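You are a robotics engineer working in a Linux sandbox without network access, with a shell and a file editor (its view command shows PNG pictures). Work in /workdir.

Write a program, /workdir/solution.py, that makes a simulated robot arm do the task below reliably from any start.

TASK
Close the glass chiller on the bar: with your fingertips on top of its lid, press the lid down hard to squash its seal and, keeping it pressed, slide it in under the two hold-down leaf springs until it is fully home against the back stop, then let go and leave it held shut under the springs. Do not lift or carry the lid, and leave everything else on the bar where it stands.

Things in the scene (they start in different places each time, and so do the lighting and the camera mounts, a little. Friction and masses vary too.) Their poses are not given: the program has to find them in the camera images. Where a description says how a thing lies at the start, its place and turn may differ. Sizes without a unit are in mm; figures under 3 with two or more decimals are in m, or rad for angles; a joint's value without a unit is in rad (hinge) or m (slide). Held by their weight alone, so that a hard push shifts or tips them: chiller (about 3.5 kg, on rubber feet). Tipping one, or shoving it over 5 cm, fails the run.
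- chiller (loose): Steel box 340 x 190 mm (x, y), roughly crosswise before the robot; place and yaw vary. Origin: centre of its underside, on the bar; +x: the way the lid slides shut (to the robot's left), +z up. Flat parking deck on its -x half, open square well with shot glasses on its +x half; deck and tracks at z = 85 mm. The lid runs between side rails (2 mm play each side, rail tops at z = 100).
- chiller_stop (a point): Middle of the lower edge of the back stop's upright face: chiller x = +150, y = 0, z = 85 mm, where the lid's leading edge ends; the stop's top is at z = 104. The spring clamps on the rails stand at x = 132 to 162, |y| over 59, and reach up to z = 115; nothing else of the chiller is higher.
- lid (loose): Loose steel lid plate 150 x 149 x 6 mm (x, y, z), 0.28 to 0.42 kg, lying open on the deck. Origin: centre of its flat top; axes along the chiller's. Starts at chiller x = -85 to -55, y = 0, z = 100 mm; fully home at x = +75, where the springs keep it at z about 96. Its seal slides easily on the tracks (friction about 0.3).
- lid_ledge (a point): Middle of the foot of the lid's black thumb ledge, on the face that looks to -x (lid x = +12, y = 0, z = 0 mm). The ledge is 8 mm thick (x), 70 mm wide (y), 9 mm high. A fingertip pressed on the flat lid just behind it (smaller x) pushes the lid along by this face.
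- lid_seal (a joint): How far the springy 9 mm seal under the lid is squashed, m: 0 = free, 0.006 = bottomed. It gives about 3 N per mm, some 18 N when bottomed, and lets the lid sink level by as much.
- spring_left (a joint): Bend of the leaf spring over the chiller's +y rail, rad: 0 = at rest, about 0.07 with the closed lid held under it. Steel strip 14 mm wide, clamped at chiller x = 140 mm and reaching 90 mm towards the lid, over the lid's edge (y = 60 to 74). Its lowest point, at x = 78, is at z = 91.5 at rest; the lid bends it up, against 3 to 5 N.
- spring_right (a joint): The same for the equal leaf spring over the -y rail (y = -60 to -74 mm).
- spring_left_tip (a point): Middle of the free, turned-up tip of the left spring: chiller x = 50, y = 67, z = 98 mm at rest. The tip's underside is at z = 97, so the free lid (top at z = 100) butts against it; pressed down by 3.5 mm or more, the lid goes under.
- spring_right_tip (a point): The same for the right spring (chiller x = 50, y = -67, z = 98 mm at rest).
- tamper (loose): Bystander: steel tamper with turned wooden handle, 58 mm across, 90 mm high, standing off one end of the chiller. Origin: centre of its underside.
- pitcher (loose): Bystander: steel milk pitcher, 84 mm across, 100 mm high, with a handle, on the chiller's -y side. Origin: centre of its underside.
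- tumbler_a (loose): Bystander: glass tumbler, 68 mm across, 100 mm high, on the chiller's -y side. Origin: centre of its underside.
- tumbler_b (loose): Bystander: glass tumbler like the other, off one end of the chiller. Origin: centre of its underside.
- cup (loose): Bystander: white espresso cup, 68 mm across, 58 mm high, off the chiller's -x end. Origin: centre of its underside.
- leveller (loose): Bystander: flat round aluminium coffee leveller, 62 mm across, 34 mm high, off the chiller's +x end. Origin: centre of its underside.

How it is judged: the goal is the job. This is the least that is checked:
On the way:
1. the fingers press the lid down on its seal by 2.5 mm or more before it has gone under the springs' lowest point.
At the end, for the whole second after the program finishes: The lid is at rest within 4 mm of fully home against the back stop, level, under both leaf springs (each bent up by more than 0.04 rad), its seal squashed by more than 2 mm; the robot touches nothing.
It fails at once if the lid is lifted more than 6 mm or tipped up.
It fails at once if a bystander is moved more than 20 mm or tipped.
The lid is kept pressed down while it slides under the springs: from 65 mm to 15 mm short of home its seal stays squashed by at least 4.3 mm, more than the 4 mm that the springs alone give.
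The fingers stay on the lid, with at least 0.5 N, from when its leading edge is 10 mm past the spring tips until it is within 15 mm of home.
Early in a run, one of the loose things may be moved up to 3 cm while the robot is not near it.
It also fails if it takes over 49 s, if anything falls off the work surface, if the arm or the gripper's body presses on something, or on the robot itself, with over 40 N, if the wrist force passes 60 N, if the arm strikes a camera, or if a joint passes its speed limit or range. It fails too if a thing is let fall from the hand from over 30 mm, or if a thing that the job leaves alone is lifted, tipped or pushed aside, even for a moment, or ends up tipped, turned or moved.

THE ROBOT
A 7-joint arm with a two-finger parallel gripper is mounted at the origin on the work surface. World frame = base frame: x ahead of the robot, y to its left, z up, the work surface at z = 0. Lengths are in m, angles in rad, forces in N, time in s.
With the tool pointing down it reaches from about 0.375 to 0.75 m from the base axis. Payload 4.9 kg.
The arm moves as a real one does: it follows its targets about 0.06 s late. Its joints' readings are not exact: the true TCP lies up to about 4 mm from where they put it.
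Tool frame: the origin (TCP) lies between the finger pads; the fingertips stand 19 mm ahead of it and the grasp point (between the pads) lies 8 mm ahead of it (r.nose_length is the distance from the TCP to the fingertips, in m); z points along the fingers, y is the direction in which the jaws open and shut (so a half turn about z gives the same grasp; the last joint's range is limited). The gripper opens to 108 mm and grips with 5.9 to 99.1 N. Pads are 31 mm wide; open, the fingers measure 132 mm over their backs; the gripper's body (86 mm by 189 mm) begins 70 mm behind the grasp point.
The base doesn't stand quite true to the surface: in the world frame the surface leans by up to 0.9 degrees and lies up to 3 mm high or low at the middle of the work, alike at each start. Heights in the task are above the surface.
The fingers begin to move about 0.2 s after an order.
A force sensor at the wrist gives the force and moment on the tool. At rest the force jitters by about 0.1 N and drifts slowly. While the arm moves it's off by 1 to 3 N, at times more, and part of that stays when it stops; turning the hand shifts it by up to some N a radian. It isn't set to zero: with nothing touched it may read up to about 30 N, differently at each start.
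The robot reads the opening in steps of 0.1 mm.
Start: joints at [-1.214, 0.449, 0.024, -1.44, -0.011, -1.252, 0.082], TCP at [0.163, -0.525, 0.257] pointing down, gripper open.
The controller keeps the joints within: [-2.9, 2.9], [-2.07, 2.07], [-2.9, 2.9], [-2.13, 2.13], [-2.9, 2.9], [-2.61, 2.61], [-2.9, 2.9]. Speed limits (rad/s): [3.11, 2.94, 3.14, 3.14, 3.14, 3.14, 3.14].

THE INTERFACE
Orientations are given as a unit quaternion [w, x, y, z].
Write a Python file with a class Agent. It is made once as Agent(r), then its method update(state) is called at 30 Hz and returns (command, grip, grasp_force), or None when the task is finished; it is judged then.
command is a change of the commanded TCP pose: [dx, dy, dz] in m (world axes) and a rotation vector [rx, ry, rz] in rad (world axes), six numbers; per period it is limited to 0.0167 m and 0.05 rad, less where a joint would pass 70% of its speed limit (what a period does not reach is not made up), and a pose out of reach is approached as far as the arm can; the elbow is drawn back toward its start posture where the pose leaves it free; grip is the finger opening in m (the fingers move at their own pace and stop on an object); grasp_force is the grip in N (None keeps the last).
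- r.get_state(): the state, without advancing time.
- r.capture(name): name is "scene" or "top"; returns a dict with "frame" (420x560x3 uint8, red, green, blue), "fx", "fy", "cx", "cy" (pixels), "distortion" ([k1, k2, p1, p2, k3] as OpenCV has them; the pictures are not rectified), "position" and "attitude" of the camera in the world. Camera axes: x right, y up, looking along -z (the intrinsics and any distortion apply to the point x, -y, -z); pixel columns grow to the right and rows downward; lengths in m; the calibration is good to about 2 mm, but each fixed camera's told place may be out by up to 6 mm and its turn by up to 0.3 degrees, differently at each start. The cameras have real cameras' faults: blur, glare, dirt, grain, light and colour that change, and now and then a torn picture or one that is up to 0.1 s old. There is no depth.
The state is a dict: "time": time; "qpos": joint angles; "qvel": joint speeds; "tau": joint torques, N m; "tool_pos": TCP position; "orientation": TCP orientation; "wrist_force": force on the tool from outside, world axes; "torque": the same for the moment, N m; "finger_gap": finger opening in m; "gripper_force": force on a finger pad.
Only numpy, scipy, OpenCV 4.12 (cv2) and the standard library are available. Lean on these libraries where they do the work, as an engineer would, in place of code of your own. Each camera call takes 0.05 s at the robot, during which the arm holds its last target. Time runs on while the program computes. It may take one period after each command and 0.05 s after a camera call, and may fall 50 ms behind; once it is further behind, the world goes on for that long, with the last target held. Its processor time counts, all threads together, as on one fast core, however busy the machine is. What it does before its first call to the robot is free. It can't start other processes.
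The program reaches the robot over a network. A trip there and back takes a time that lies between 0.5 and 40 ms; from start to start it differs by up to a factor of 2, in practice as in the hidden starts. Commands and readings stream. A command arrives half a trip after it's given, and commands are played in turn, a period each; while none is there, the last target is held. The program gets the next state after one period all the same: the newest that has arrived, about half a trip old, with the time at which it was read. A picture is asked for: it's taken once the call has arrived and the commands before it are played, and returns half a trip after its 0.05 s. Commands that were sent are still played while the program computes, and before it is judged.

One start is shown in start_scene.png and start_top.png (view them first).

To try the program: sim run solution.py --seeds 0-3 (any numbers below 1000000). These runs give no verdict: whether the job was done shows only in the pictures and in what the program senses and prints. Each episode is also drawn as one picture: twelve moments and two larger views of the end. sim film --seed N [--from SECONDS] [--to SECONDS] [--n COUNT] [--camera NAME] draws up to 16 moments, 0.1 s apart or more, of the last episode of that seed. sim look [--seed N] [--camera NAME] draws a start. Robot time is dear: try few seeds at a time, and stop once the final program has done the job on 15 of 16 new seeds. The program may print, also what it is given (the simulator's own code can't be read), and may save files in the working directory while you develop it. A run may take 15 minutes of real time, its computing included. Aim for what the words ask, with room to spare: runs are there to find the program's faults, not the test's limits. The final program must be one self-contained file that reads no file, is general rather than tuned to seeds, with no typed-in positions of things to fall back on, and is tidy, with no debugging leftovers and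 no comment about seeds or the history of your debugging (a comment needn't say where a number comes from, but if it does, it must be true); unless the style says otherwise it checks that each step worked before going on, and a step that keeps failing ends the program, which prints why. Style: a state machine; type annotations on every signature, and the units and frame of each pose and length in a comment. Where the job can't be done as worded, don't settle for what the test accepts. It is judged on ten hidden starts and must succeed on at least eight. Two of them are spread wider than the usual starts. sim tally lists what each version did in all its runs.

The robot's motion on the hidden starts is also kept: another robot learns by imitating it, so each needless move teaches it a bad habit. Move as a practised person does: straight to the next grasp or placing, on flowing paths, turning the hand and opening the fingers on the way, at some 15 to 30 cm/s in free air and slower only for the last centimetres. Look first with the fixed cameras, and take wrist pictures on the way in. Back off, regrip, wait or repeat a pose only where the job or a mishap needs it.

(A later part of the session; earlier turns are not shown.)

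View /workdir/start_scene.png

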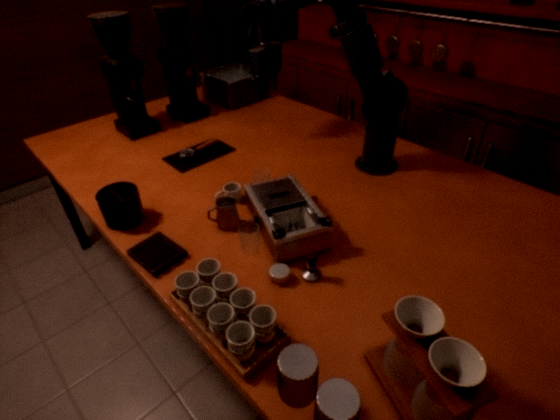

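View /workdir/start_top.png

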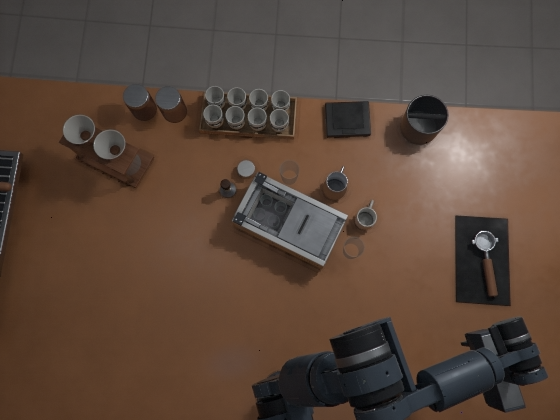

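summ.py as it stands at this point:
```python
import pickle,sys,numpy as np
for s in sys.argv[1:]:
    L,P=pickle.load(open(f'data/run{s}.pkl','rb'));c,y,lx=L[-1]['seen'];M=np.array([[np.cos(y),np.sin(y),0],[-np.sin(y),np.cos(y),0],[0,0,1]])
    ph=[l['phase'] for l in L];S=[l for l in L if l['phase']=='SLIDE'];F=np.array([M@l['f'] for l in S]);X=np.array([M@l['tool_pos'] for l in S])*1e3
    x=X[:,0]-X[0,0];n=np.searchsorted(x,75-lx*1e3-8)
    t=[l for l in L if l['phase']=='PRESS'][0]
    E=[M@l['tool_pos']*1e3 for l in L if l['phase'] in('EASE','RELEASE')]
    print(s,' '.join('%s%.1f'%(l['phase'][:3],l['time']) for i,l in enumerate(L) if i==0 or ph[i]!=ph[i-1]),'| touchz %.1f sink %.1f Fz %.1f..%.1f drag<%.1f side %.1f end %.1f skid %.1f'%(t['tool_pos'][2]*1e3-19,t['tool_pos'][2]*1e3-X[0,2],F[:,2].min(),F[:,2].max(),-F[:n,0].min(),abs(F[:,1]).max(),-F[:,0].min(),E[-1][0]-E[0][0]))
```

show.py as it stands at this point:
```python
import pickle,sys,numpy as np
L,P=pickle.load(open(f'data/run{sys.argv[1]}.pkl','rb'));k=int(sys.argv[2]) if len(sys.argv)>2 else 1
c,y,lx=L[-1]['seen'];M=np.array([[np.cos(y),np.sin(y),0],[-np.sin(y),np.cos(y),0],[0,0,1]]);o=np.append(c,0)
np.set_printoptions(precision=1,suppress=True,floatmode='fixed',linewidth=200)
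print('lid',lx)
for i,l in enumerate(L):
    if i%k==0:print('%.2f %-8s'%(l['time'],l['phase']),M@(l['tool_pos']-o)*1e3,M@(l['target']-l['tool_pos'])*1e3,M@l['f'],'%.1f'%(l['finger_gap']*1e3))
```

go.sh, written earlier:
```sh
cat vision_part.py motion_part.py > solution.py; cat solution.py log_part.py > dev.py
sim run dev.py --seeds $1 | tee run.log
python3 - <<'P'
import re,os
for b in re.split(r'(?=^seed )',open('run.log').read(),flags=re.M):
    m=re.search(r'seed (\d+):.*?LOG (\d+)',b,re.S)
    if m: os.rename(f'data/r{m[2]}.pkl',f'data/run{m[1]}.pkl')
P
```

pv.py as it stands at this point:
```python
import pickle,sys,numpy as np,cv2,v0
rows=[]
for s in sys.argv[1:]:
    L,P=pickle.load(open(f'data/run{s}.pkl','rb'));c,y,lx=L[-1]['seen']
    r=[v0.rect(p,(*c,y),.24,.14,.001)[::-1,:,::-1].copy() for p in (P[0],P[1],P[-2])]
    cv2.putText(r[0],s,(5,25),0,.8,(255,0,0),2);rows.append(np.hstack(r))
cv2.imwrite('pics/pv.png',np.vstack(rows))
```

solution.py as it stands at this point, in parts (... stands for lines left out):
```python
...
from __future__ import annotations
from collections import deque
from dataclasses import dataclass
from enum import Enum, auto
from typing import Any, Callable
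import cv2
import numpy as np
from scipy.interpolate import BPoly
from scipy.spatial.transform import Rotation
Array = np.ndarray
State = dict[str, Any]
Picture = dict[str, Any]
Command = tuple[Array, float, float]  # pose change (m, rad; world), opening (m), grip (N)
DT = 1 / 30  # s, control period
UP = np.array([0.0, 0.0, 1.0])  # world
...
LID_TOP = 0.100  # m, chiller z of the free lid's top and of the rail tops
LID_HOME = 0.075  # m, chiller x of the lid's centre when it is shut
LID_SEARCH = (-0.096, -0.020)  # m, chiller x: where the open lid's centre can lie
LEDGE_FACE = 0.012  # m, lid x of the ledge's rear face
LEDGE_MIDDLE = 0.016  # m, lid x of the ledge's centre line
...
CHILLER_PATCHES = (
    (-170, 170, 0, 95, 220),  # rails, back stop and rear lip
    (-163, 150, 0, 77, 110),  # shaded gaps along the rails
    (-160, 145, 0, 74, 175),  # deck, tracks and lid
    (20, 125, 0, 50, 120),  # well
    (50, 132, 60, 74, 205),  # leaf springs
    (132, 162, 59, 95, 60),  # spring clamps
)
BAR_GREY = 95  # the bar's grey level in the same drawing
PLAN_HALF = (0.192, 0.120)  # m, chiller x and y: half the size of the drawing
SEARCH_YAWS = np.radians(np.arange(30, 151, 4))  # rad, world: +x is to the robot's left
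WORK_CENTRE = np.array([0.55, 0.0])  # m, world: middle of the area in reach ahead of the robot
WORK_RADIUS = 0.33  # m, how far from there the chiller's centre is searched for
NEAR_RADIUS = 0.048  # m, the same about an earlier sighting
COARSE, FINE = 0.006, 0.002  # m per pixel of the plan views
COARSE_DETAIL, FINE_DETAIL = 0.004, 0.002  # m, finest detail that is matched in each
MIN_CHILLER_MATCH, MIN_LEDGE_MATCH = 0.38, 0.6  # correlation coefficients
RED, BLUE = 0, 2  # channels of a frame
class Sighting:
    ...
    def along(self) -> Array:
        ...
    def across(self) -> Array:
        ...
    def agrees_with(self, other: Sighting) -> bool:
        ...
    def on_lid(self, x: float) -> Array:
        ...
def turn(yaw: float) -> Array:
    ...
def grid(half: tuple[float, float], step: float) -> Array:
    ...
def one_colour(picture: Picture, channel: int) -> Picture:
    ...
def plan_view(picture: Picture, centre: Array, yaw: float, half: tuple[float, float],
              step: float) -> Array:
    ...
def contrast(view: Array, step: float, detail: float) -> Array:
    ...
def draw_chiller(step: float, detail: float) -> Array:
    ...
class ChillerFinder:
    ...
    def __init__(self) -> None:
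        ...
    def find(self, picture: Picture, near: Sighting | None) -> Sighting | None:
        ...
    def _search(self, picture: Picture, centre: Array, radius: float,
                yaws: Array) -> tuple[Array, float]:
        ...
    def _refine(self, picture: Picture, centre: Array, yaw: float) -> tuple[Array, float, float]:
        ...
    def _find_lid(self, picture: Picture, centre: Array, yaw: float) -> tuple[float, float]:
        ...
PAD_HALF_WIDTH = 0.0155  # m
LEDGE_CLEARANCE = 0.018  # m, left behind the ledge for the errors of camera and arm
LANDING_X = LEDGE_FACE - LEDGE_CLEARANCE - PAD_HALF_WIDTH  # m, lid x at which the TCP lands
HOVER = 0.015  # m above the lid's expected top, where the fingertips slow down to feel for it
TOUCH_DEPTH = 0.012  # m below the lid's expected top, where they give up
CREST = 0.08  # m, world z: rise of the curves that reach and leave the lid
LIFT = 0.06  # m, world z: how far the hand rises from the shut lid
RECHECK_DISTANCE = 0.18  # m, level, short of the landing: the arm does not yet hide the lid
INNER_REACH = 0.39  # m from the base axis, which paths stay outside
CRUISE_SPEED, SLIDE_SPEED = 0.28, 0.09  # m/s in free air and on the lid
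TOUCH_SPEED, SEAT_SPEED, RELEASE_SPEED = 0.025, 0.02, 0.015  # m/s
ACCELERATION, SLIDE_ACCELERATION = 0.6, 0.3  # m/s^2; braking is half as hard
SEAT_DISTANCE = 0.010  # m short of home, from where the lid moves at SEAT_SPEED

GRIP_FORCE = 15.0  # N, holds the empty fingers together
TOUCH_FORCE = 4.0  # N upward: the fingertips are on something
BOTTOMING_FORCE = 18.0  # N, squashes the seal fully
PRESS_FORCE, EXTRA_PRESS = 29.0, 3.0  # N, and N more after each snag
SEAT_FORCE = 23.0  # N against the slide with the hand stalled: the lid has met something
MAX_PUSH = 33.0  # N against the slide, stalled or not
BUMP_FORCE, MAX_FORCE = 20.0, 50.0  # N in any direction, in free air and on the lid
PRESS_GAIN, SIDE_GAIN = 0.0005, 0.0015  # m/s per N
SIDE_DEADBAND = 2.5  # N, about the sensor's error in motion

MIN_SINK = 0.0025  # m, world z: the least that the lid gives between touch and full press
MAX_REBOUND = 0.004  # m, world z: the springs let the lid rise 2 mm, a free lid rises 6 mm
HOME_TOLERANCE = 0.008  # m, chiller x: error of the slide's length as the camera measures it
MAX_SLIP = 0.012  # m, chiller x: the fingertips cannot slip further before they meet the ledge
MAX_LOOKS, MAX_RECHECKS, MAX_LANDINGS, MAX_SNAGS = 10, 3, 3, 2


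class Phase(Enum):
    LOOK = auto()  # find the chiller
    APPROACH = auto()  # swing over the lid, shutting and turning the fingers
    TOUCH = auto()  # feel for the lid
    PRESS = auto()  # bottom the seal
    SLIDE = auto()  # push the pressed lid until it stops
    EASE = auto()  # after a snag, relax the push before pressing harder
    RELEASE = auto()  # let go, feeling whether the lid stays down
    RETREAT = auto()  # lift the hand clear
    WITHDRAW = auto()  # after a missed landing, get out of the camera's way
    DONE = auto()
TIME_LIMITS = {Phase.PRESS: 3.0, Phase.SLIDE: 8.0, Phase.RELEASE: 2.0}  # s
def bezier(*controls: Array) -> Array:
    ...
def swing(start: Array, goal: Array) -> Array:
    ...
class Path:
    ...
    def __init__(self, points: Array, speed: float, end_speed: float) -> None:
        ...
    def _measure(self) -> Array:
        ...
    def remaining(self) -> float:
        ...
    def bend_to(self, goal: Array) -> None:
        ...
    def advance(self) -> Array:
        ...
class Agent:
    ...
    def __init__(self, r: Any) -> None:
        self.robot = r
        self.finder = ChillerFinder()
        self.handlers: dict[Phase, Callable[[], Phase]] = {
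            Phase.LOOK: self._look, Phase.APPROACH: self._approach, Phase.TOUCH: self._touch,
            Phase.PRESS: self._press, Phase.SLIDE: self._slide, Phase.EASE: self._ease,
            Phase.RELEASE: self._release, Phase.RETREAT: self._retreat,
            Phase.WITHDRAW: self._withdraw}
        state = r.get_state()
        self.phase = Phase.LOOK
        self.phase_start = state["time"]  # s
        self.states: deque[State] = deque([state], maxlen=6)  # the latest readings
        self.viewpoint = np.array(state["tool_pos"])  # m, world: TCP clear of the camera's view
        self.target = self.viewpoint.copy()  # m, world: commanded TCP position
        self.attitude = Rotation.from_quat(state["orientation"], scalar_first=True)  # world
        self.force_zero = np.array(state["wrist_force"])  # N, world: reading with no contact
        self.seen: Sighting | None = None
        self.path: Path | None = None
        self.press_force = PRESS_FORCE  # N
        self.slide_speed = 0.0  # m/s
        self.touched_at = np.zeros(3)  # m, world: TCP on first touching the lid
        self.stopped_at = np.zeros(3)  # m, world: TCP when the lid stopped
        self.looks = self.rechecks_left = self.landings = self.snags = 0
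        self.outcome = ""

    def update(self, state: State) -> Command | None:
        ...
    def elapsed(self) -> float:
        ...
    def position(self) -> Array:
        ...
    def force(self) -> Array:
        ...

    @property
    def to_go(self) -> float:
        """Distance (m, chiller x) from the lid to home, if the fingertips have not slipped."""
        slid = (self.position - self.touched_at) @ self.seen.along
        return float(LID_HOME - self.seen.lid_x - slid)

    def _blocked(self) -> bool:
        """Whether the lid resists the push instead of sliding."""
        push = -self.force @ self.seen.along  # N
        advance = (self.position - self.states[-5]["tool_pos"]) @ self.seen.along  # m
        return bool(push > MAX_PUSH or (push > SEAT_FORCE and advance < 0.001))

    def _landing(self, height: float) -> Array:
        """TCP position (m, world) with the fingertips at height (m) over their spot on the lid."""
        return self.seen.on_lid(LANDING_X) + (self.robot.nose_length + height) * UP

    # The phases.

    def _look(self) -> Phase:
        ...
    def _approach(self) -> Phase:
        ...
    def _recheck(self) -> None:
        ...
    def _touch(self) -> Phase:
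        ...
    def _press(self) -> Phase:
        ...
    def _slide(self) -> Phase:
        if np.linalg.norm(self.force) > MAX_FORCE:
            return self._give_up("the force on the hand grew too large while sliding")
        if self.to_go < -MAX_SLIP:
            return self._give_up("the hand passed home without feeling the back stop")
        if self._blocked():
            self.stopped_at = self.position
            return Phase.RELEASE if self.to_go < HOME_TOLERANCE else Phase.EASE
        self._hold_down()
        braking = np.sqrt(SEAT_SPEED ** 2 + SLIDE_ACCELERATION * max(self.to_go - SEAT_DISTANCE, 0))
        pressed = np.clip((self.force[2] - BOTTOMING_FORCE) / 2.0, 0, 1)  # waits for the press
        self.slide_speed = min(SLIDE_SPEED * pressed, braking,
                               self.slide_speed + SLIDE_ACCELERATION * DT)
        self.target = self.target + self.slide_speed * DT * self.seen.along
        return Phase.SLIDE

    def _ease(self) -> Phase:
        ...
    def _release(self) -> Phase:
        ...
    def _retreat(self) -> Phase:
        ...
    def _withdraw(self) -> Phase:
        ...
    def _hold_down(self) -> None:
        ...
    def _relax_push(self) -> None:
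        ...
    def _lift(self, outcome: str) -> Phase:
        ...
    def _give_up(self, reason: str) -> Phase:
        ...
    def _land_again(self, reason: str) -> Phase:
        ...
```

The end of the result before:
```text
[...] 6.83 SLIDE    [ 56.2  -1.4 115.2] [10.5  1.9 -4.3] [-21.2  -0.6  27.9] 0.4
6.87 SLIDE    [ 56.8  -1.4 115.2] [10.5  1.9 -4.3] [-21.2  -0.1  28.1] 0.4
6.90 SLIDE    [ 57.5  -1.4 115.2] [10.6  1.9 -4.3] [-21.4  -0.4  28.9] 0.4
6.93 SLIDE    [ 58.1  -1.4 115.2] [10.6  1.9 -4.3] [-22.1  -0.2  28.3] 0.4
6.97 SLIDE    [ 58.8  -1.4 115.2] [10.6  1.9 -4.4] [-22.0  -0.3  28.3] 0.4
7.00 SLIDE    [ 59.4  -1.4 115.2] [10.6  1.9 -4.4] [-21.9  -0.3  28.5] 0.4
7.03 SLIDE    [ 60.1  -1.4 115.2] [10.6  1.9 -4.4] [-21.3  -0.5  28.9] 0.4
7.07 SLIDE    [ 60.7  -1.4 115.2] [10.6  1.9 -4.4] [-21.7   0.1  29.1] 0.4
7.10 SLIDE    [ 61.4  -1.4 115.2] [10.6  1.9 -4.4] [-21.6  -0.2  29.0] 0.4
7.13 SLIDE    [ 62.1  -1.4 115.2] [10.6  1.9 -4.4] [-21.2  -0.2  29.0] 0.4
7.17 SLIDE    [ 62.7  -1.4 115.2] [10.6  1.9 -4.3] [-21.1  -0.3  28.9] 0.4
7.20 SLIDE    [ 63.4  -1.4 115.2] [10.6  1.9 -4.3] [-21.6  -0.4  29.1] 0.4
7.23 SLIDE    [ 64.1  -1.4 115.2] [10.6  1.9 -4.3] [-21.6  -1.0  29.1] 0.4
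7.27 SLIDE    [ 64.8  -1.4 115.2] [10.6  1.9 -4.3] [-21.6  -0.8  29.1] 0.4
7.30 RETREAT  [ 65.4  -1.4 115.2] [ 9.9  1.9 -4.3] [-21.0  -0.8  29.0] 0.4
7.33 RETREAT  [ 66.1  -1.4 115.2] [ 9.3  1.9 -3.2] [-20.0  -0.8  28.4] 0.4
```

```bash
cd /workdir; python3 - <<'E'
s=open('motion_part.py').read()
def rep(a,b):
    global s
    assert a in s,a
    s=s.replace(a,b)
a=s.index('SEAT_FORCE = ');b=s.index('BUMP_FORCE, ')
s=s[:a]+'''STOP_STEP = 3.5  # N above the sliding drag: the lid has met the stop; more may shove the chiller
STALL_PUSH, MAX_PUSH = 18.0, 27.0  # N against the slide, with the hand stalled and at any time
'''+s[b:]
a=s.index('MAX_SLIP = ');b=s.index('\n',a)
s=s[:a]+'''MAX_OVERRUN = 0.012  # m, chiller x: the hand never pushes further than this past home
STEADY_STRETCH = 0.045  # m short of home: both springs ride on the lid and the drag is even'''+s[b:]
rep('''self.to_go < -MAX_SLIP''','''self.to_go < -MAX_OVERRUN''')
a=s.index('        push = -self.force @ self.seen.along');b=s.index('    def _landing')
s=s[:a]+'''        push = min(self._push(self.states[-1]), self._push(self.states[-2]))  # N, lasting
        if self.to_go < STEADY_STRETCH and self.drags and push > np.median(self.drags) + STOP_STEP:
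            return True
        return push > MAX_PUSH or (push > STALL_PUSH and self._advance(4) < 0.001)

'''+s[b:]
rep('''    def _blocked(''','''    def _push(self, state: State) -> float:
        """Force (N, chiller x) with which the hand pushes the lid along in that reading."""
        return float((self.force_zero - state["wrist_force"]) @ self.seen.along)

    def _advance(self, periods: int) -> float:
        """How far (m, chiller x) the hand has moved in the last few periods."""
        return float((self.position - self.states[-1 - periods]["tool_pos"]) @ self.seen.along)

    def _blocked(''')
rep('''else Phase.EASE
        self._hold_down()''','''else Phase.EASE
        if self._advance(1) > SEAT_SPEED * DT / 2:
            self.drags.append(self._push(self.states[-1]))
        self._hold_down()''')
rep('''        self.touched_at = np.zeros(3)''','''        self.drags: deque[float] = deque(maxlen=12)  # N, the latest pushes that moved the lid
        self.touched_at = np.zeros(3)''')
open('motion_part.py','w').write(s)
E
cat > replay.py <<'E'
import pickle,sys,numpy as np
for s in sys.argv[1:]:
    L,P=pickle.load(open(f'data/run{s}.pkl','rb'));c,y,lx=L[-1]['seen'];a=np.array([np.cos(y),np.sin(y),0])
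    x0=[l for l in L if l['phase']=='PRESS'][0]['tool_pos']@a;D=[];pp=0;px=x0;ex=[]
    for l in L:
        if l['phase']!='SLIDE':continue
        x=l['tool_pos']@a;p=-l['f']@a;tg=.075-lx-(x-x0)
        if tg<.045:
            e=min(p,pp)-np.median(D[-12:]);ex.append(e)
            if e>3.5:break
        if x-px>.00033:D.append(p)
        pp,px=p,x
    print(s,'trigger to_go %.1f push %.1f'%(tg*1e3,p),'last',np.round(ex[-3:],1),'max excess before %.1f'%max(ex[:-3]))
E
python3 replay.py 0 1 3 9 10 11 12 13 111 114; bash go.sh 111,114,112,104 | grep -v -e drawn -e see\ ; python3 summ.py 111 114 112 104;  python3 pv.py 111 114 112 104;python3 show.py 111 | grep -B6 -A14 -m1 RELEASE; awk 'length>100' solution.py
```

View /workdir/pics/pv.png

```text
0 trigger to_go 0.5 push 18.5 last [ 0. -0.  5.] max excess before 0.8
1 trigger to_go 1.7 push 23.7 last [0.1 0.1 8.7] max excess before 0.7
3 trigger to_go 3.3 push 20.4 last [-0.5 -0.2  8.2] max excess before 0.1
9 trigger to_go 1.8 push 18.8 last [-0.9 -0.2  7.2] max excess before 1.3
10 trigger to_go 1.9 push 18.5 last [0.8 0.7 5.3] max excess before 0.9
11 trigger to_go -1.0 push 19.3 last [0.3 2.5 7. ] max excess before 1.2
12 trigger to_go -2.9 push 15.7 last [0.2 0.6 4.2] max excess before 0.6
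13 trigger to_go 0.8 push 18.2 last [-0.2  0.4  6.1] max excess before 0.4
111 trigger to_go -0.6 push 18.1 last [-0.2  0.1  4.6] max excess before 0.6
114 trigger to_go 2.8 push 16.6 last [-0.  -0.   4.3] max excess before 0.9
seed 111: ran (9.97 s)
  peaks (forces smoothed over 0.04 s; joint_speed as a share of its limit): {'wrist_N': 32.11, 'joint_speed': 0.27}
  printed:
    Shut: met the stop after 138 mm (expected 137), and the lid stayed down (rose 1.4 mm).
    LOG 1799221684430292018
seed 114: ran (9.77 s)
  peaks (forces smoothed over 0.04 s; joint_speed as a share of its limit): {'wrist_N': 33.02, 'joint_speed': 0.33}
  printed:
    Shut: met the stop after 142 mm (expected 145), and the lid stayed down (rose 1.5 mm).
    LOG 1799221685742119189
seed 112: ran (9.81 s)
  peaks (forces smoothed over 0.04 s; joint_speed as a share of its limit): {'wrist_N': 37.27, 'joint_speed': 0.35}
  printed:
    Shut: met the stop after 158 mm (expected 157), and the lid stayed down (rose 1.7 mm).
    LOG 1799221685820336755
seed 104: ran (10.31 s)
  peaks (forces smoothed over 0.04 s; joint_speed as a share of its limit): {'wrist_N': 36.49, 'joint_speed': 0.31}
  printed:
    Shut: met the stop after 149 mm (expected 147), and the lid stayed down (rose 1.5 mm).
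    LOG 1799221687046362608
4 run
111 APP0.0 TOU2.8 PRE3.4 SLI4.4 REL6.7 RET7.0 DON7.7 | touchz 101.0 sink 5.1 Fz 26.0..31.7 drag<13.9 side 4.2 end 15.0 skid -0.4
114 APP0.0 TOU2.4 PRE3.1 SLI4.2 REL6.4 RET6.8 DON7.5 | touchz 101.9 sink 5.1 Fz 24.4..35.5 drag<12.2 side 3.8 end 14.2 skid -0.4
112 APP0.0 TOU2.6 PRE3.3 SLI3.9 REL6.5 RET6.9 DON7.6 | touchz 101.0 sink 4.7 Fz 25.2..29.9 drag<17.1 side 3.8 end 19.5 skid -0.3
104 APP0.0 TOU3.0 PRE3.7 SLI4.5 REL7.0 RET7.4 DON8.1 | touchz 100.9 sink 5.3 Fz 25.3..30.0 drag<15.9 side 3.7 end 17.7 skid -0.3
6.47 SLIDE    [ 50.4  -1.0 114.3] [ 5.9  2.2 -2.9] [-10.5   0.2  29.0] 0.4
6.50 SLIDE    [ 51.0  -1.0 114.3] [ 5.9  2.2 -2.9] [-10.7   0.4  29.2] 0.4
6.53 SLIDE    [ 51.7  -1.0 114.3] [ 5.9  2.2 -2.9] [-10.4   0.2  28.9] 0.4
6.57 SLIDE    [ 52.4  -1.0 114.3] [ 5.9  2.2 -2.9] [-10.2  -0.0  28.9] 0.4
6.60 SLIDE    [ 53.0  -1.0 114.3] [ 5.9  2.2 -2.9] [-10.5   0.0  28.5] 0.4
6.63 SLIDE    [ 53.6  -1.0 114.3] [ 6.0  2.2 -2.9] [-15.0  -0.3  27.9] 0.4
6.67 RELEASE  [ 53.8  -1.1 114.4] [ 5.8  2.3 -2.9] [-18.1  -0.4  25.9] 0.4
6.70 RELEASE  [ 53.8  -1.1 114.4] [ 4.1  1.6 -2.5] [-19.3  -1.2  24.6] 0.4
6.73 RELEASE  [ 53.8  -1.1 114.4] [ 2.9  1.1 -2.0] [-15.5  -1.9  22.9] 0.4
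6.77 RELEASE  [ 53.7  -1.1 114.5] [ 2.1  0.8 -1.6] [-10.6  -0.9  17.4] 0.4
6.80 RELEASE  [ 53.6  -1.1 114.6] [ 1.6  0.6 -1.2] [-6.5 -1.0 10.7] 0.4
6.83 RELEASE  [ 53.5  -1.1 114.7] [ 1.3  0.4 -0.7] [-3.4 -0.5  9.4] 0.4
6.87 RELEASE  [ 53.4  -1.1 114.8] [ 1.0  0.3 -0.3] [-2.0 -0.2  8.3] 0.4
6.90 RELEASE  [ 53.4  -1.2 114.9] [0.8 0.3 0.0] [-1.0  0.1  7.5] 0.4
6.93 RELEASE  [ 53.4  -1.2 115.2] [0.7 0.2 0.3] [-0.6 -0.2  6.6] 0.4
6.97 RELEASE  [ 53.4  -1.2 115.4] [0.6 0.2 0.6] [-1.1 -0.4  5.6] 0.4
7.00 RELEASE  [ 53.4  -1.2 115.6] [0.5 0.1 0.9] [-1.9 -0.4  4.5] 0.4
7.03 RETREAT  [ 53.4  -1.2 115.8] [0.5 0.1 0.7] [-2.1 -0.6  3.3] 0.4
7.07 RETREAT  [ 53.4  -1.2 116.0] [0.4 0.1 1.6] [-2.0 -0.9  2.5] 0.4
7.10 RETREAT  [ 53.5  -1.1 116.2] [0.4 0.0 3.2] [-1.2 -1.1  1.0] 0.4
7.13 RETREAT  [ 53.7  -0.8 116.6] [ 0.2 -0.3  5.3] [ 0.1 -0.3 -1.4] 0.4
Exception ignored on flushing sys.stdout:
BrokenPipeError: [Errno 32] Broken pipe
```

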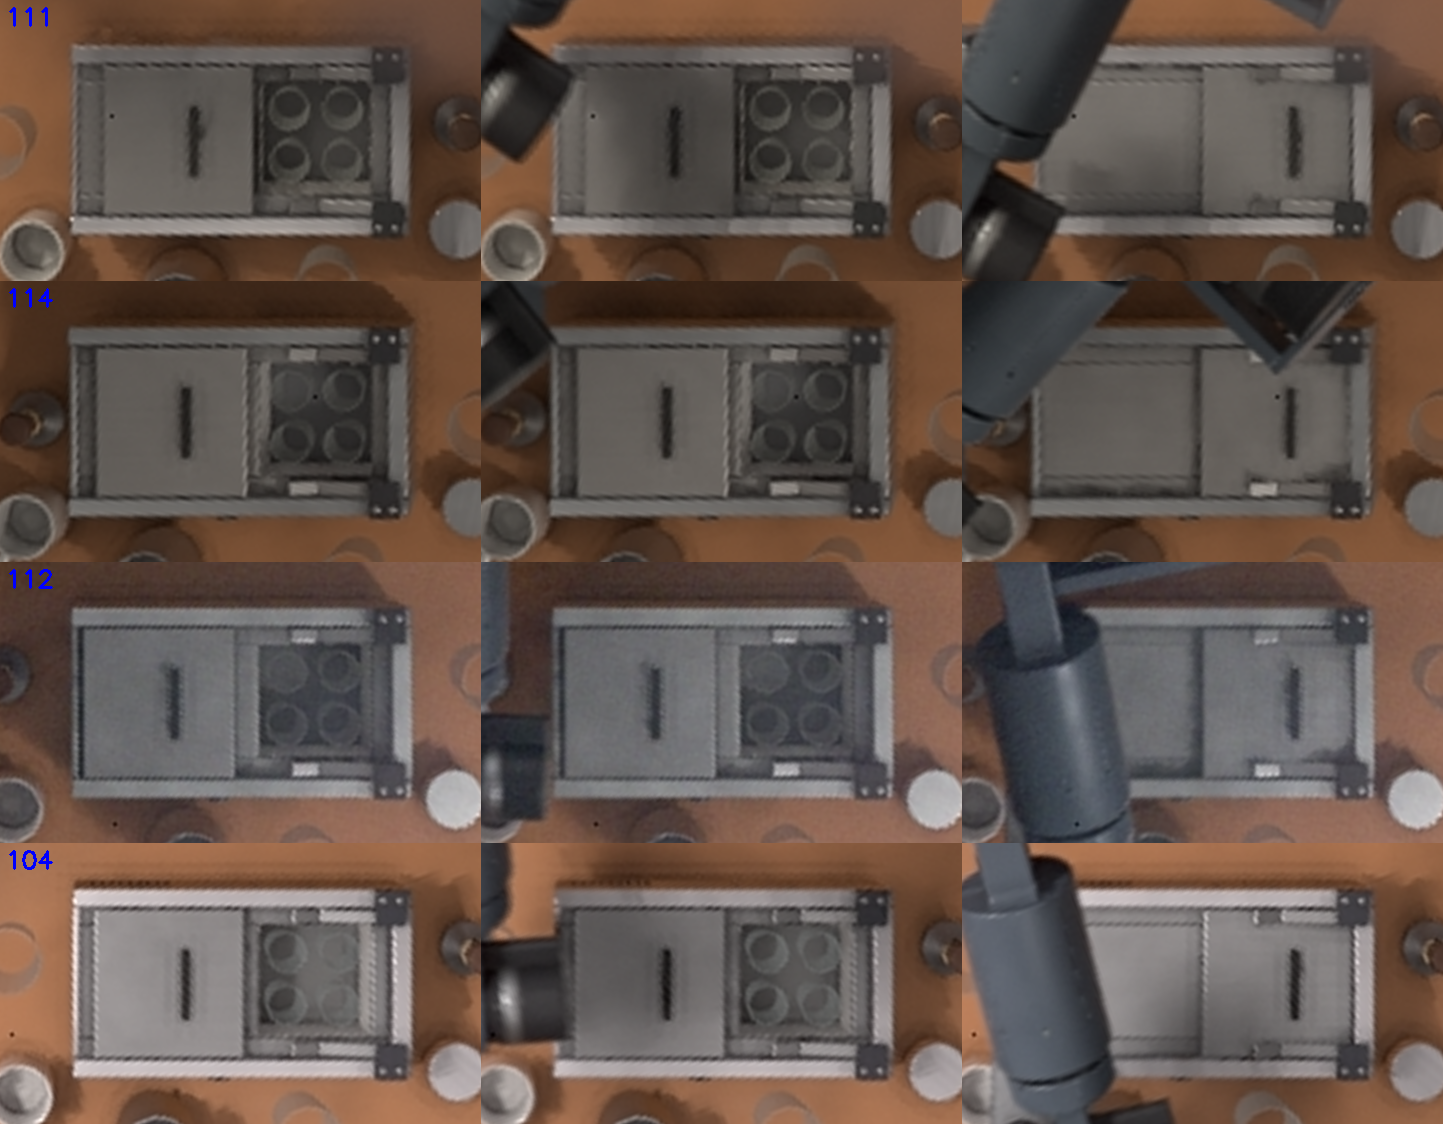

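```bash
cd /workdir; sed -n '/^class ChillerFinder/,/def _search/p;/- motion/,/^def bezier/p;/# What the robot senses/,/# The phases/p' solution.py; sim run solution.py --seeds 200-207 | grep -v -e drawn -e printed
```

```text
class ChillerFinder:
    """Finds the chiller and its lid in the top camera's pictures by matching drawings."""

    def __init__(self) -> None:
        self.coarse = draw_chiller(COARSE, COARSE_DETAIL)
        self.fine = draw_chiller(FINE, FINE_DETAIL)
        points = np.abs(grid((0.016, 0.046), FINE))  # m, from the middle of the ledge
        dark = np.clip((0.005 - points[..., 0]) / FINE, 0, 1) * (points[..., 1] < 0.035)
        self.ledge = cv2.GaussianBlur(-dark.astype(np.float32), (0, 0), 1.0)

    def find(self, picture: Picture, near: Sighting | None) -> Sighting | None:
        """Locate the chiller, anywhere or close to an earlier sighting; None if unsure."""
        blue = one_colour(picture, BLUE)  # sets the steel off best against the orange bar
        red = one_colour(picture, RED)  # keeps the ledge darkest under glare
        if near is None:
            centre, yaw = self._search(blue, WORK_CENTRE, WORK_RADIUS, SEARCH_YAWS)
        else:
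            yaws = near.yaw + np.radians(np.arange(-16, 17, 4))
            centre, yaw = self._search(blue, near.centre, NEAR_RADIUS, yaws)
        centre, yaw, match = self._refine(blue, centre, yaw)
        lid_x, ledge_match = self._find_lid(red, centre, yaw)
        if match < MIN_CHILLER_MATCH or ledge_match < MIN_LEDGE_MATCH:
            return None
        return Sighting(centre, yaw, lid_x)

    def _search(self, picture: Picture, centre: Array, radius: float,
# ---------------------------------------------------------------------------- motion

PAD_HALF_WIDTH = 0.0155  # m
LEDGE_CLEARANCE = 0.018  # m, left behind the ledge for the errors of camera and arm
LANDING_X = LEDGE_FACE - LEDGE_CLEARANCE - PAD_HALF_WIDTH  # m, lid x at which the TCP lands
HOVER = 0.015  # m above the lid's expected top, where the fingertips slow down to feel for it
TOUCH_DEPTH = 0.012  # m below the lid's expected top, where they give up
CREST = 0.08  # m, world z: rise of the curves that reach and leave the lid
LIFT = 0.06  # m, world z: how far the hand rises from the shut lid
RECHECK_DISTANCE = 0.18  # m, level, short of the landing: the arm does not yet hide the lid
INNER_REACH = 0.39  # m from the base axis, which paths stay outside

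CRUISE_SPEED, SLIDE_SPEED = 0.28, 0.09  # m/s in free air and on the lid
TOUCH_SPEED, SEAT_SPEED, RELEASE_SPEED = 0.025, 0.02, 0.015  # m/s
ACCELERATION, SLIDE_ACCELERATION = 0.6, 0.3  # m/s^2; braking is half as hard
SEAT_DISTANCE = 0.010  # m short of home, from where the lid moves at SEAT_SPEED

GRIP_FORCE = 15.0  # N, holds the empty fingers together
TOUCH_FORCE = 4.0  # N upward: the fingertips are on something
BOTTOMING_FORCE = 18.0  # N, squashes the seal fully
PRESS_FORCE, EXTRA_PRESS = 29.0, 3.0  # N, and N more after each snag
STOP_STEP = 3.5  # N above the sliding drag: the lid has met the stop; more may shove the chiller
STALL_PUSH, MAX_PUSH = 18.0, 27.0  # N against the slide, with the hand stalled and at any time
BUMP_FORCE, MAX_FORCE = 20.0, 50.0  # N in any direction, in free air and on the lid
PRESS_GAIN, SIDE_GAIN = 0.0005, 0.0015  # m/s per N
SIDE_DEADBAND = 2.5  # N, about the sensor's error in motion

MIN_SINK = 0.0025  # m, world z: the least that the lid gives between touch and full press
MAX_REBOUND = 0.004  # m, world z: the springs let the lid rise 2 mm, a free lid rises 6 mm
HOME_TOLERANCE = 0.008  # m, chiller x: error of the slide's length as the camera measures it
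MAX_OVERRUN = 0.012  # m, chiller x: the hand never pushes further than this past home
STEADY_STRETCH = 0.045  # m short of home: both springs ride on the lid and the drag is even
MAX_LOOKS, MAX_RECHECKS, MAX_LANDINGS, MAX_SNAGS = 10, 3, 3, 2


class Phase(Enum):
    LOOK = auto()  # find the chiller
    APPROACH = auto()  # swing over the lid, shutting and turning the fingers
    TOUCH = auto()  # feel for the lid
    PRESS = auto()  # bottom the seal
    SLIDE = auto()  # push the pressed lid until it stops
    EASE = auto()  # after a snag, relax the push before pressing harder
    RELEASE = auto()  # let go, feeling whether the lid stays down
    RETREAT = auto()  # lift the hand clear
    WITHDRAW = auto()  # after a missed landing, get out of the camera's way
    DONE = auto()


TIME_LIMITS = {Phase.PRESS: 3.0, Phase.SLIDE: 8.0, Phase.RELEASE: 2.0}  # s


def bezier(*controls: Array) -> Array:
    # What the robot senses.

    @property
    def elapsed(self) -> float:
        """Time (s) spent in this phase."""
        return self.states[-1]["time"] - self.phase_start

    @property
    def position(self) -> Array:
        """Measured TCP position (m, world)."""
        return np.array(self.states[-1]["tool_pos"])

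    @property
    def force(self) -> Array:
        """Contact force on the tool (N, world)."""
        return self.states[-1]["wrist_force"] - self.force_zero

    @property
    def to_go(self) -> float:
        """Distance (m, chiller x) from the lid to home, if the fingertips have not slipped."""
        slid = (self.position - self.touched_at) @ self.seen.along
        return float(LID_HOME - self.seen.lid_x - slid)

    def _push(self, state: State) -> float:
        """Force (N, chiller x) with which the hand pushes the lid along in that reading."""
        return float((self.force_zero - state["wrist_force"]) @ self.seen.along)

    def _advance(self, periods: int) -> float:
        """How far (m, chiller x) the hand has moved in the last few periods."""
        return float((self.position - self.states[-1 - periods]["tool_pos"]) @ self.seen.along)

    def _blocked(self) -> bool:
        """Whether the lid resists the push instead of sliding."""
        push = min(self._push(self.states[-1]), self._push(self.states[-2]))  # N, lasting
        if self.to_go < STEADY_STRETCH and self.drags and push > np.median(self.drags) + STOP_STEP:
            return True
        return push > MAX_PUSH or (push > STALL_PUSH and self._advance(4) < 0.001)

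    def _landing(self, height: float) -> Array:
        """TCP position (m, world) with the fingertips at height (m) over their spot on the lid."""
        return self.seen.on_lid(LANDING_X) + (self.robot.nose_length + height) * UP

    # The phases.
seed 200: ran (9.51 s)
  peaks (forces smoothed over 0.04 s; joint_speed as a share of its limit): {'wrist_N': 37.1, 'joint_speed': 0.31}
    Shut: met the stop after 143 mm (expected 141), and the lid stayed down (rose 1.5 mm).
seed 201: ran (9.5 s)
  peaks (forces smoothed over 0.04 s; joint_speed as a share of its limit): {'wrist_N': 33.82, 'joint_speed': 0.23}
    Shut: met the stop after 140 mm (expected 139), and the lid stayed down (rose 1.5 mm).
seed 202: ran (9.37 s)
  peaks (forces smoothed over 0.04 s; joint_speed as a share of its limit): {'wrist_N': 33.0, 'joint_speed': 0.21}
    Shut: met the stop after 152 mm (expected 155), and the lid stayed down (rose 1.3 mm).
seed 203: ran (8.8 s)
  peaks (forces smoothed over 0.04 s; joint_speed as a share of its limit): {'wrist_N': 34.95, 'joint_speed': 0.28}
    Shut: met the stop after 151 mm (expected 151), and the lid stayed down (rose 1.2 mm).
seed 204: ran (9.77 s)
  peaks (forces smoothed over 0.04 s; joint_speed as a share of its limit): {'wrist_N': 37.12, 'joint_speed': 0.31}
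    Shut: met the stop after 160 mm (expected 159), and the lid stayed down (rose 1.3 mm).
seed 205: ran (8.47 s)
  peaks (forces smoothed over 0.04 s; joint_speed as a share of its limit): {'wrist_N': 35.02, 'joint_speed': 0.31}
    Shut: met the stop after 148 mm (expected 149), and the lid stayed down (rose 1.4 mm).
seed 206: ran (8.77 s)
  peaks (forces smoothed over 0.04 s; joint_speed as a share of its limit): {'wrist_N': 33.29, 'joint_speed': 0.28}
    Shut: met the stop after 134 mm (expected 133), and the lid stayed down (rose 1.6 mm).
seed 207: ran (9.21 s)
  peaks (forces smoothed over 0.04 s; joint_speed as a share of its limit): {'wrist_N': 36.19, 'joint_speed': 0.24}
    Shut: met the stop after 136 mm (expected 135), and the lid stayed down (rose 1.3 mm).
8 run
```

```bash
cd /workdir; sim run solution.py --seeds 208-215 | grep -v -e drawn -e printed; python3 - <<'E'
import cv2,glob,numpy as np
T=[]
for s in range(200,216):
    a=cv2.imread(glob.glob(f'pics/film_*_{s}.png')[0])
    st=cv2.resize(a[70:160,90:210],(400,300),interpolation=cv2.INTER_CUBIC)
    en=cv2.resize(a[675+140:675+320,600+180:600+420],(400,300),interpolation=cv2.INTER_CUBIC)
    cv2.putText(st,str(s),(5,25),0,.8,(255,0,0),2);T.append(np.hstack([st,en]))
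for k in(0,1):cv2.imwrite(f'pics/end{k}.png',np.vstack([np.hstack(T[i:i+2]) for i in range(8*k,8*k+8,2)]))
E
sim tally | tail -20
```

View /workdir/pics/end0.png

View /workdir/pics/end1.png

```text
seed 208: ran (9.2 s)
  peaks (forces smoothed over 0.04 s; joint_speed as a share of its limit): {'wrist_N': 31.76, 'joint_speed': 0.22}
    Shut: met the stop after 133 mm (expected 133), and the lid stayed down (rose 1.1 mm).
seed 209: ran (9.03 s)
  peaks (forces smoothed over 0.04 s; joint_speed as a share of its limit): {'wrist_N': 34.62, 'joint_speed': 0.31}
    Shut: met the stop after 156 mm (expected 157), and the lid stayed down (rose 1.6 mm).
seed 210: ran (9.9 s)
  peaks (forces smoothed over 0.04 s; joint_speed as a share of its limit): {'wrist_N': 33.03, 'joint_speed': 0.23}
    Shut: met the stop after 160 mm (expected 159), and the lid stayed down (rose 1.4 mm).
seed 211: ran (9.13 s)
  peaks (forces smoothed over 0.04 s; joint_speed as a share of its limit): {'wrist_N': 34.34, 'joint_speed': 0.21}
    Shut: met the stop after 150 mm (expected 151), and the lid stayed down (rose 0.9 mm).
seed 212: ran (9.03 s)
  peaks (forces smoothed over 0.04 s; joint_speed as a share of its limit): {'wrist_N': 32.07, 'joint_speed': 0.18}
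    Shut: met the stop after 155 mm (expected 159), and the lid stayed down (rose 1.5 mm).
seed 213: ran (9.67 s)
  peaks (forces smoothed over 0.04 s; joint_speed as a share of its limit): {'wrist_N': 35.21, 'joint_speed': 0.27}
    Shut: met the stop after 148 mm (expected 147), and the lid stayed down (rose 1.4 mm).
seed 214: ran (9.23 s)
  peaks (forces smoothed over 0.04 s; joint_speed as a share of its limit): {'wrist_N': 33.39, 'joint_speed': 0.16}
    Shut: met the stop after 146 mm (expected 147), and the lid stayed down (rose 1.3 mm).
seed 215: ran (9.44 s)
  peaks (forces smoothed over 0.04 s; joint_speed as a share of its limit): {'wrist_N': 31.75, 'joint_speed': 0.17}
    Shut: met the stop after 145 mm (expected 147), and the lid stayed down (rose 1.6 mm).
8 run
version 1, grab.py: 2 runs, on seeds 0-1; peak wrist force 0 N, highest fall 0 mm, largest shift of a thing to be left alone 0 mm
version 2, grab.py: 14 runs, on seeds 2-15; peak wrist force 0 N, highest fall 0 mm, largest shift of a thing to be left alone 0 mm
version 3, dev.py: 1 runs, on seeds 0; peak wrist force 38 N, highest fall 0 mm, largest shift of a thing to be left alone 0 mm
version 4, dev.py: 4 runs, on seeds 10-13; peak wrist force 38 N, highest fall 0 mm, largest shift of a thing to be left alone 0 mm
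version 5, dev.py: 1 runs, on seeds 1; peak wrist force 35 N, highest fall 0 mm, largest shift of a thing to be left alone 0 mm
version 6, dev.py: 1 runs, on seeds 3; peak wrist force 34 N, highest fall 0 mm, largest shift of a thing to be left alone 0 mm
version 7, dev.py: 1 runs, on seeds 9; peak wrist force 34 N, highest fall 0 mm, largest shift of a thing to be left alone 0 mm
version 8, solution.py: 16 runs, on seeds 100-115; peak wrist force 40 N, highest fall 0 mm, largest shift of a thing to be left alone 24 mm
version 9, dev.py: 2 runs, on seeds 111,114; peak wrist force 37 N, highest fall 0 mm, largest shift of a thing to be left alone 0 mm
version 10, dev.py: 4 runs, on seeds 104,111-112,114; peak wrist force 37 N, highest fall 0 mm, largest shift of a thing to be left alone 0 mm
version 11, solution.py as it stands: 16 runs, on seeds 200-215; peak wrist force 37 N, highest fall 0 mm, largest shift of a thing to be left alone 0 mm
```

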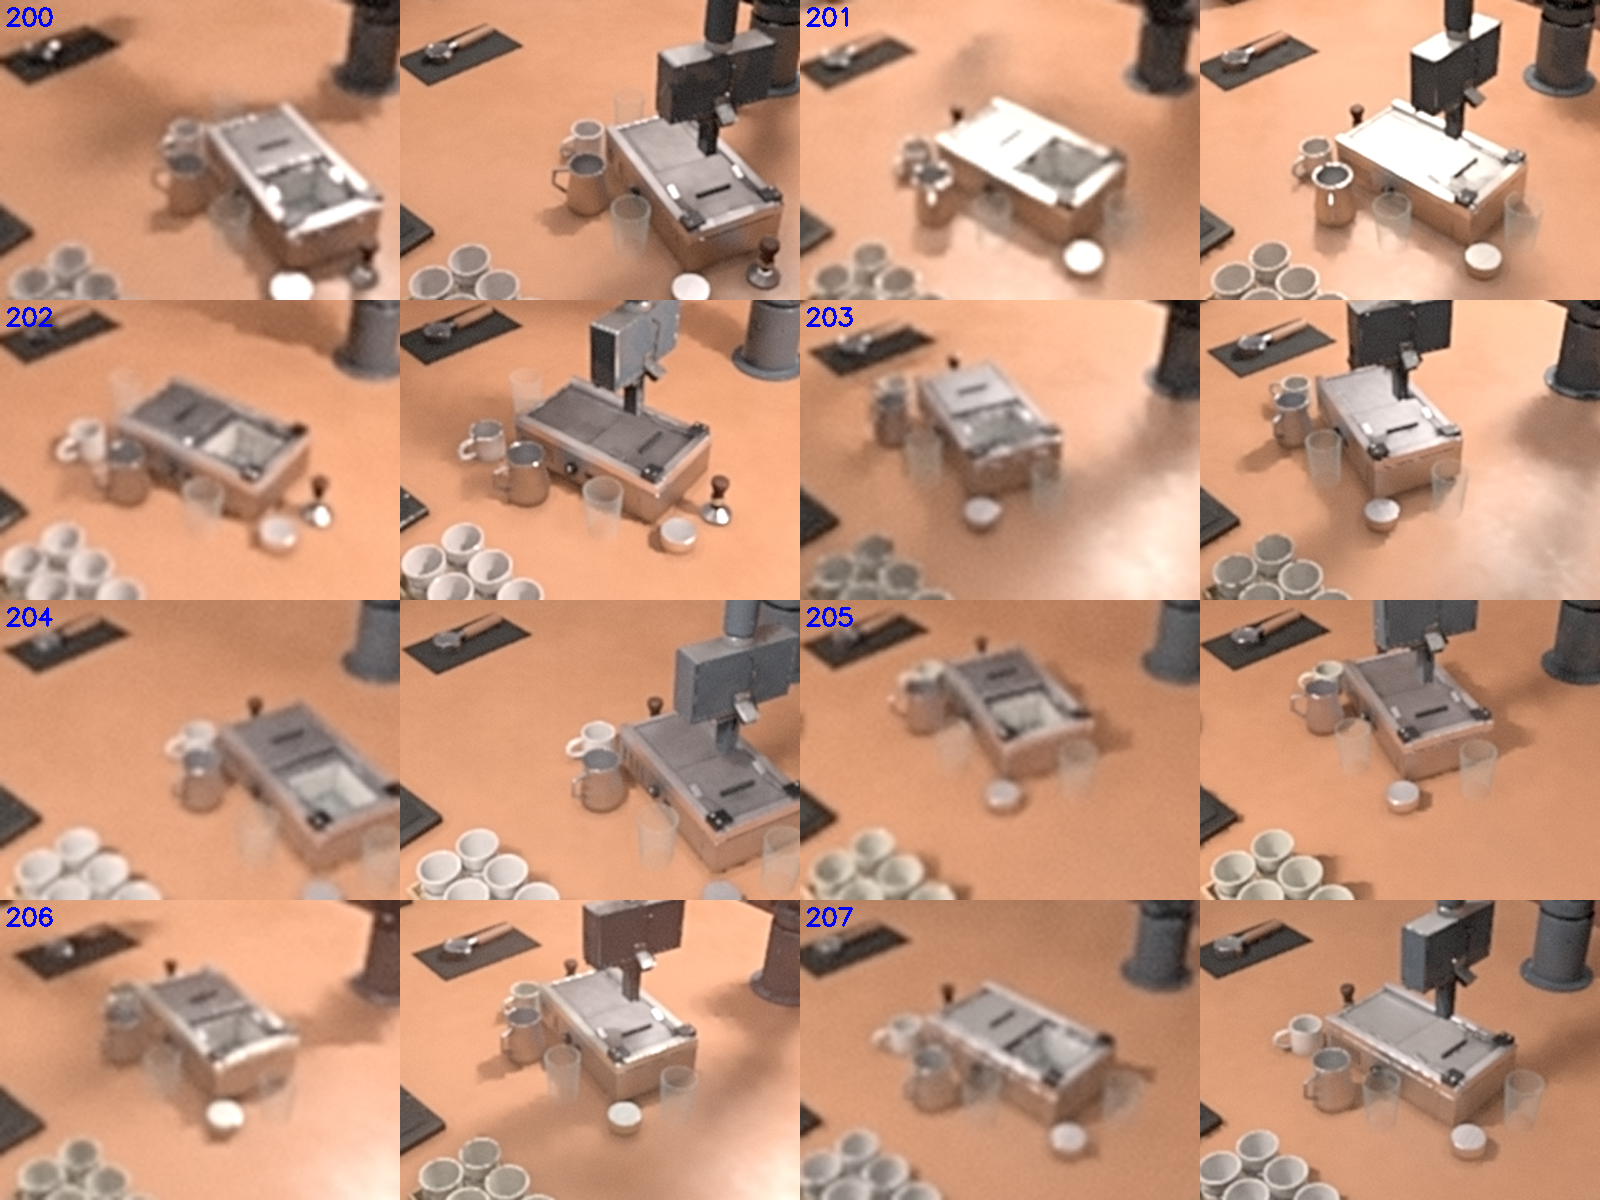

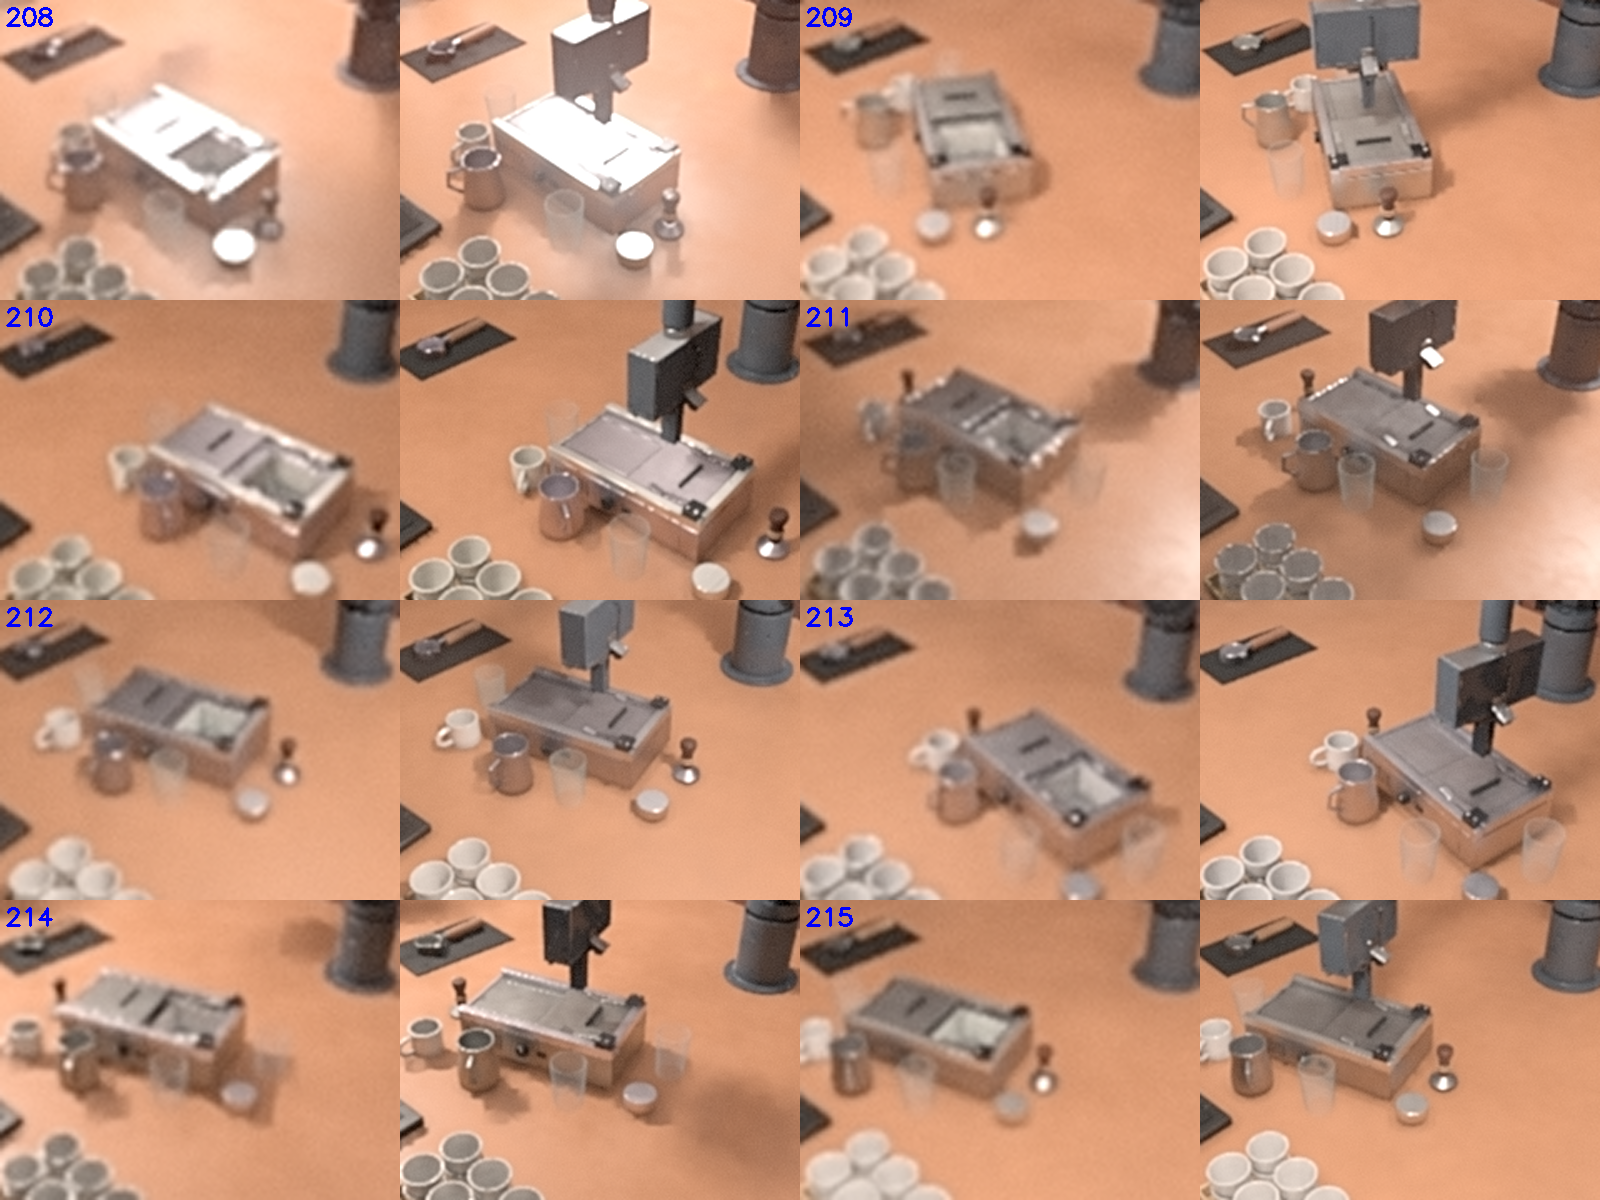

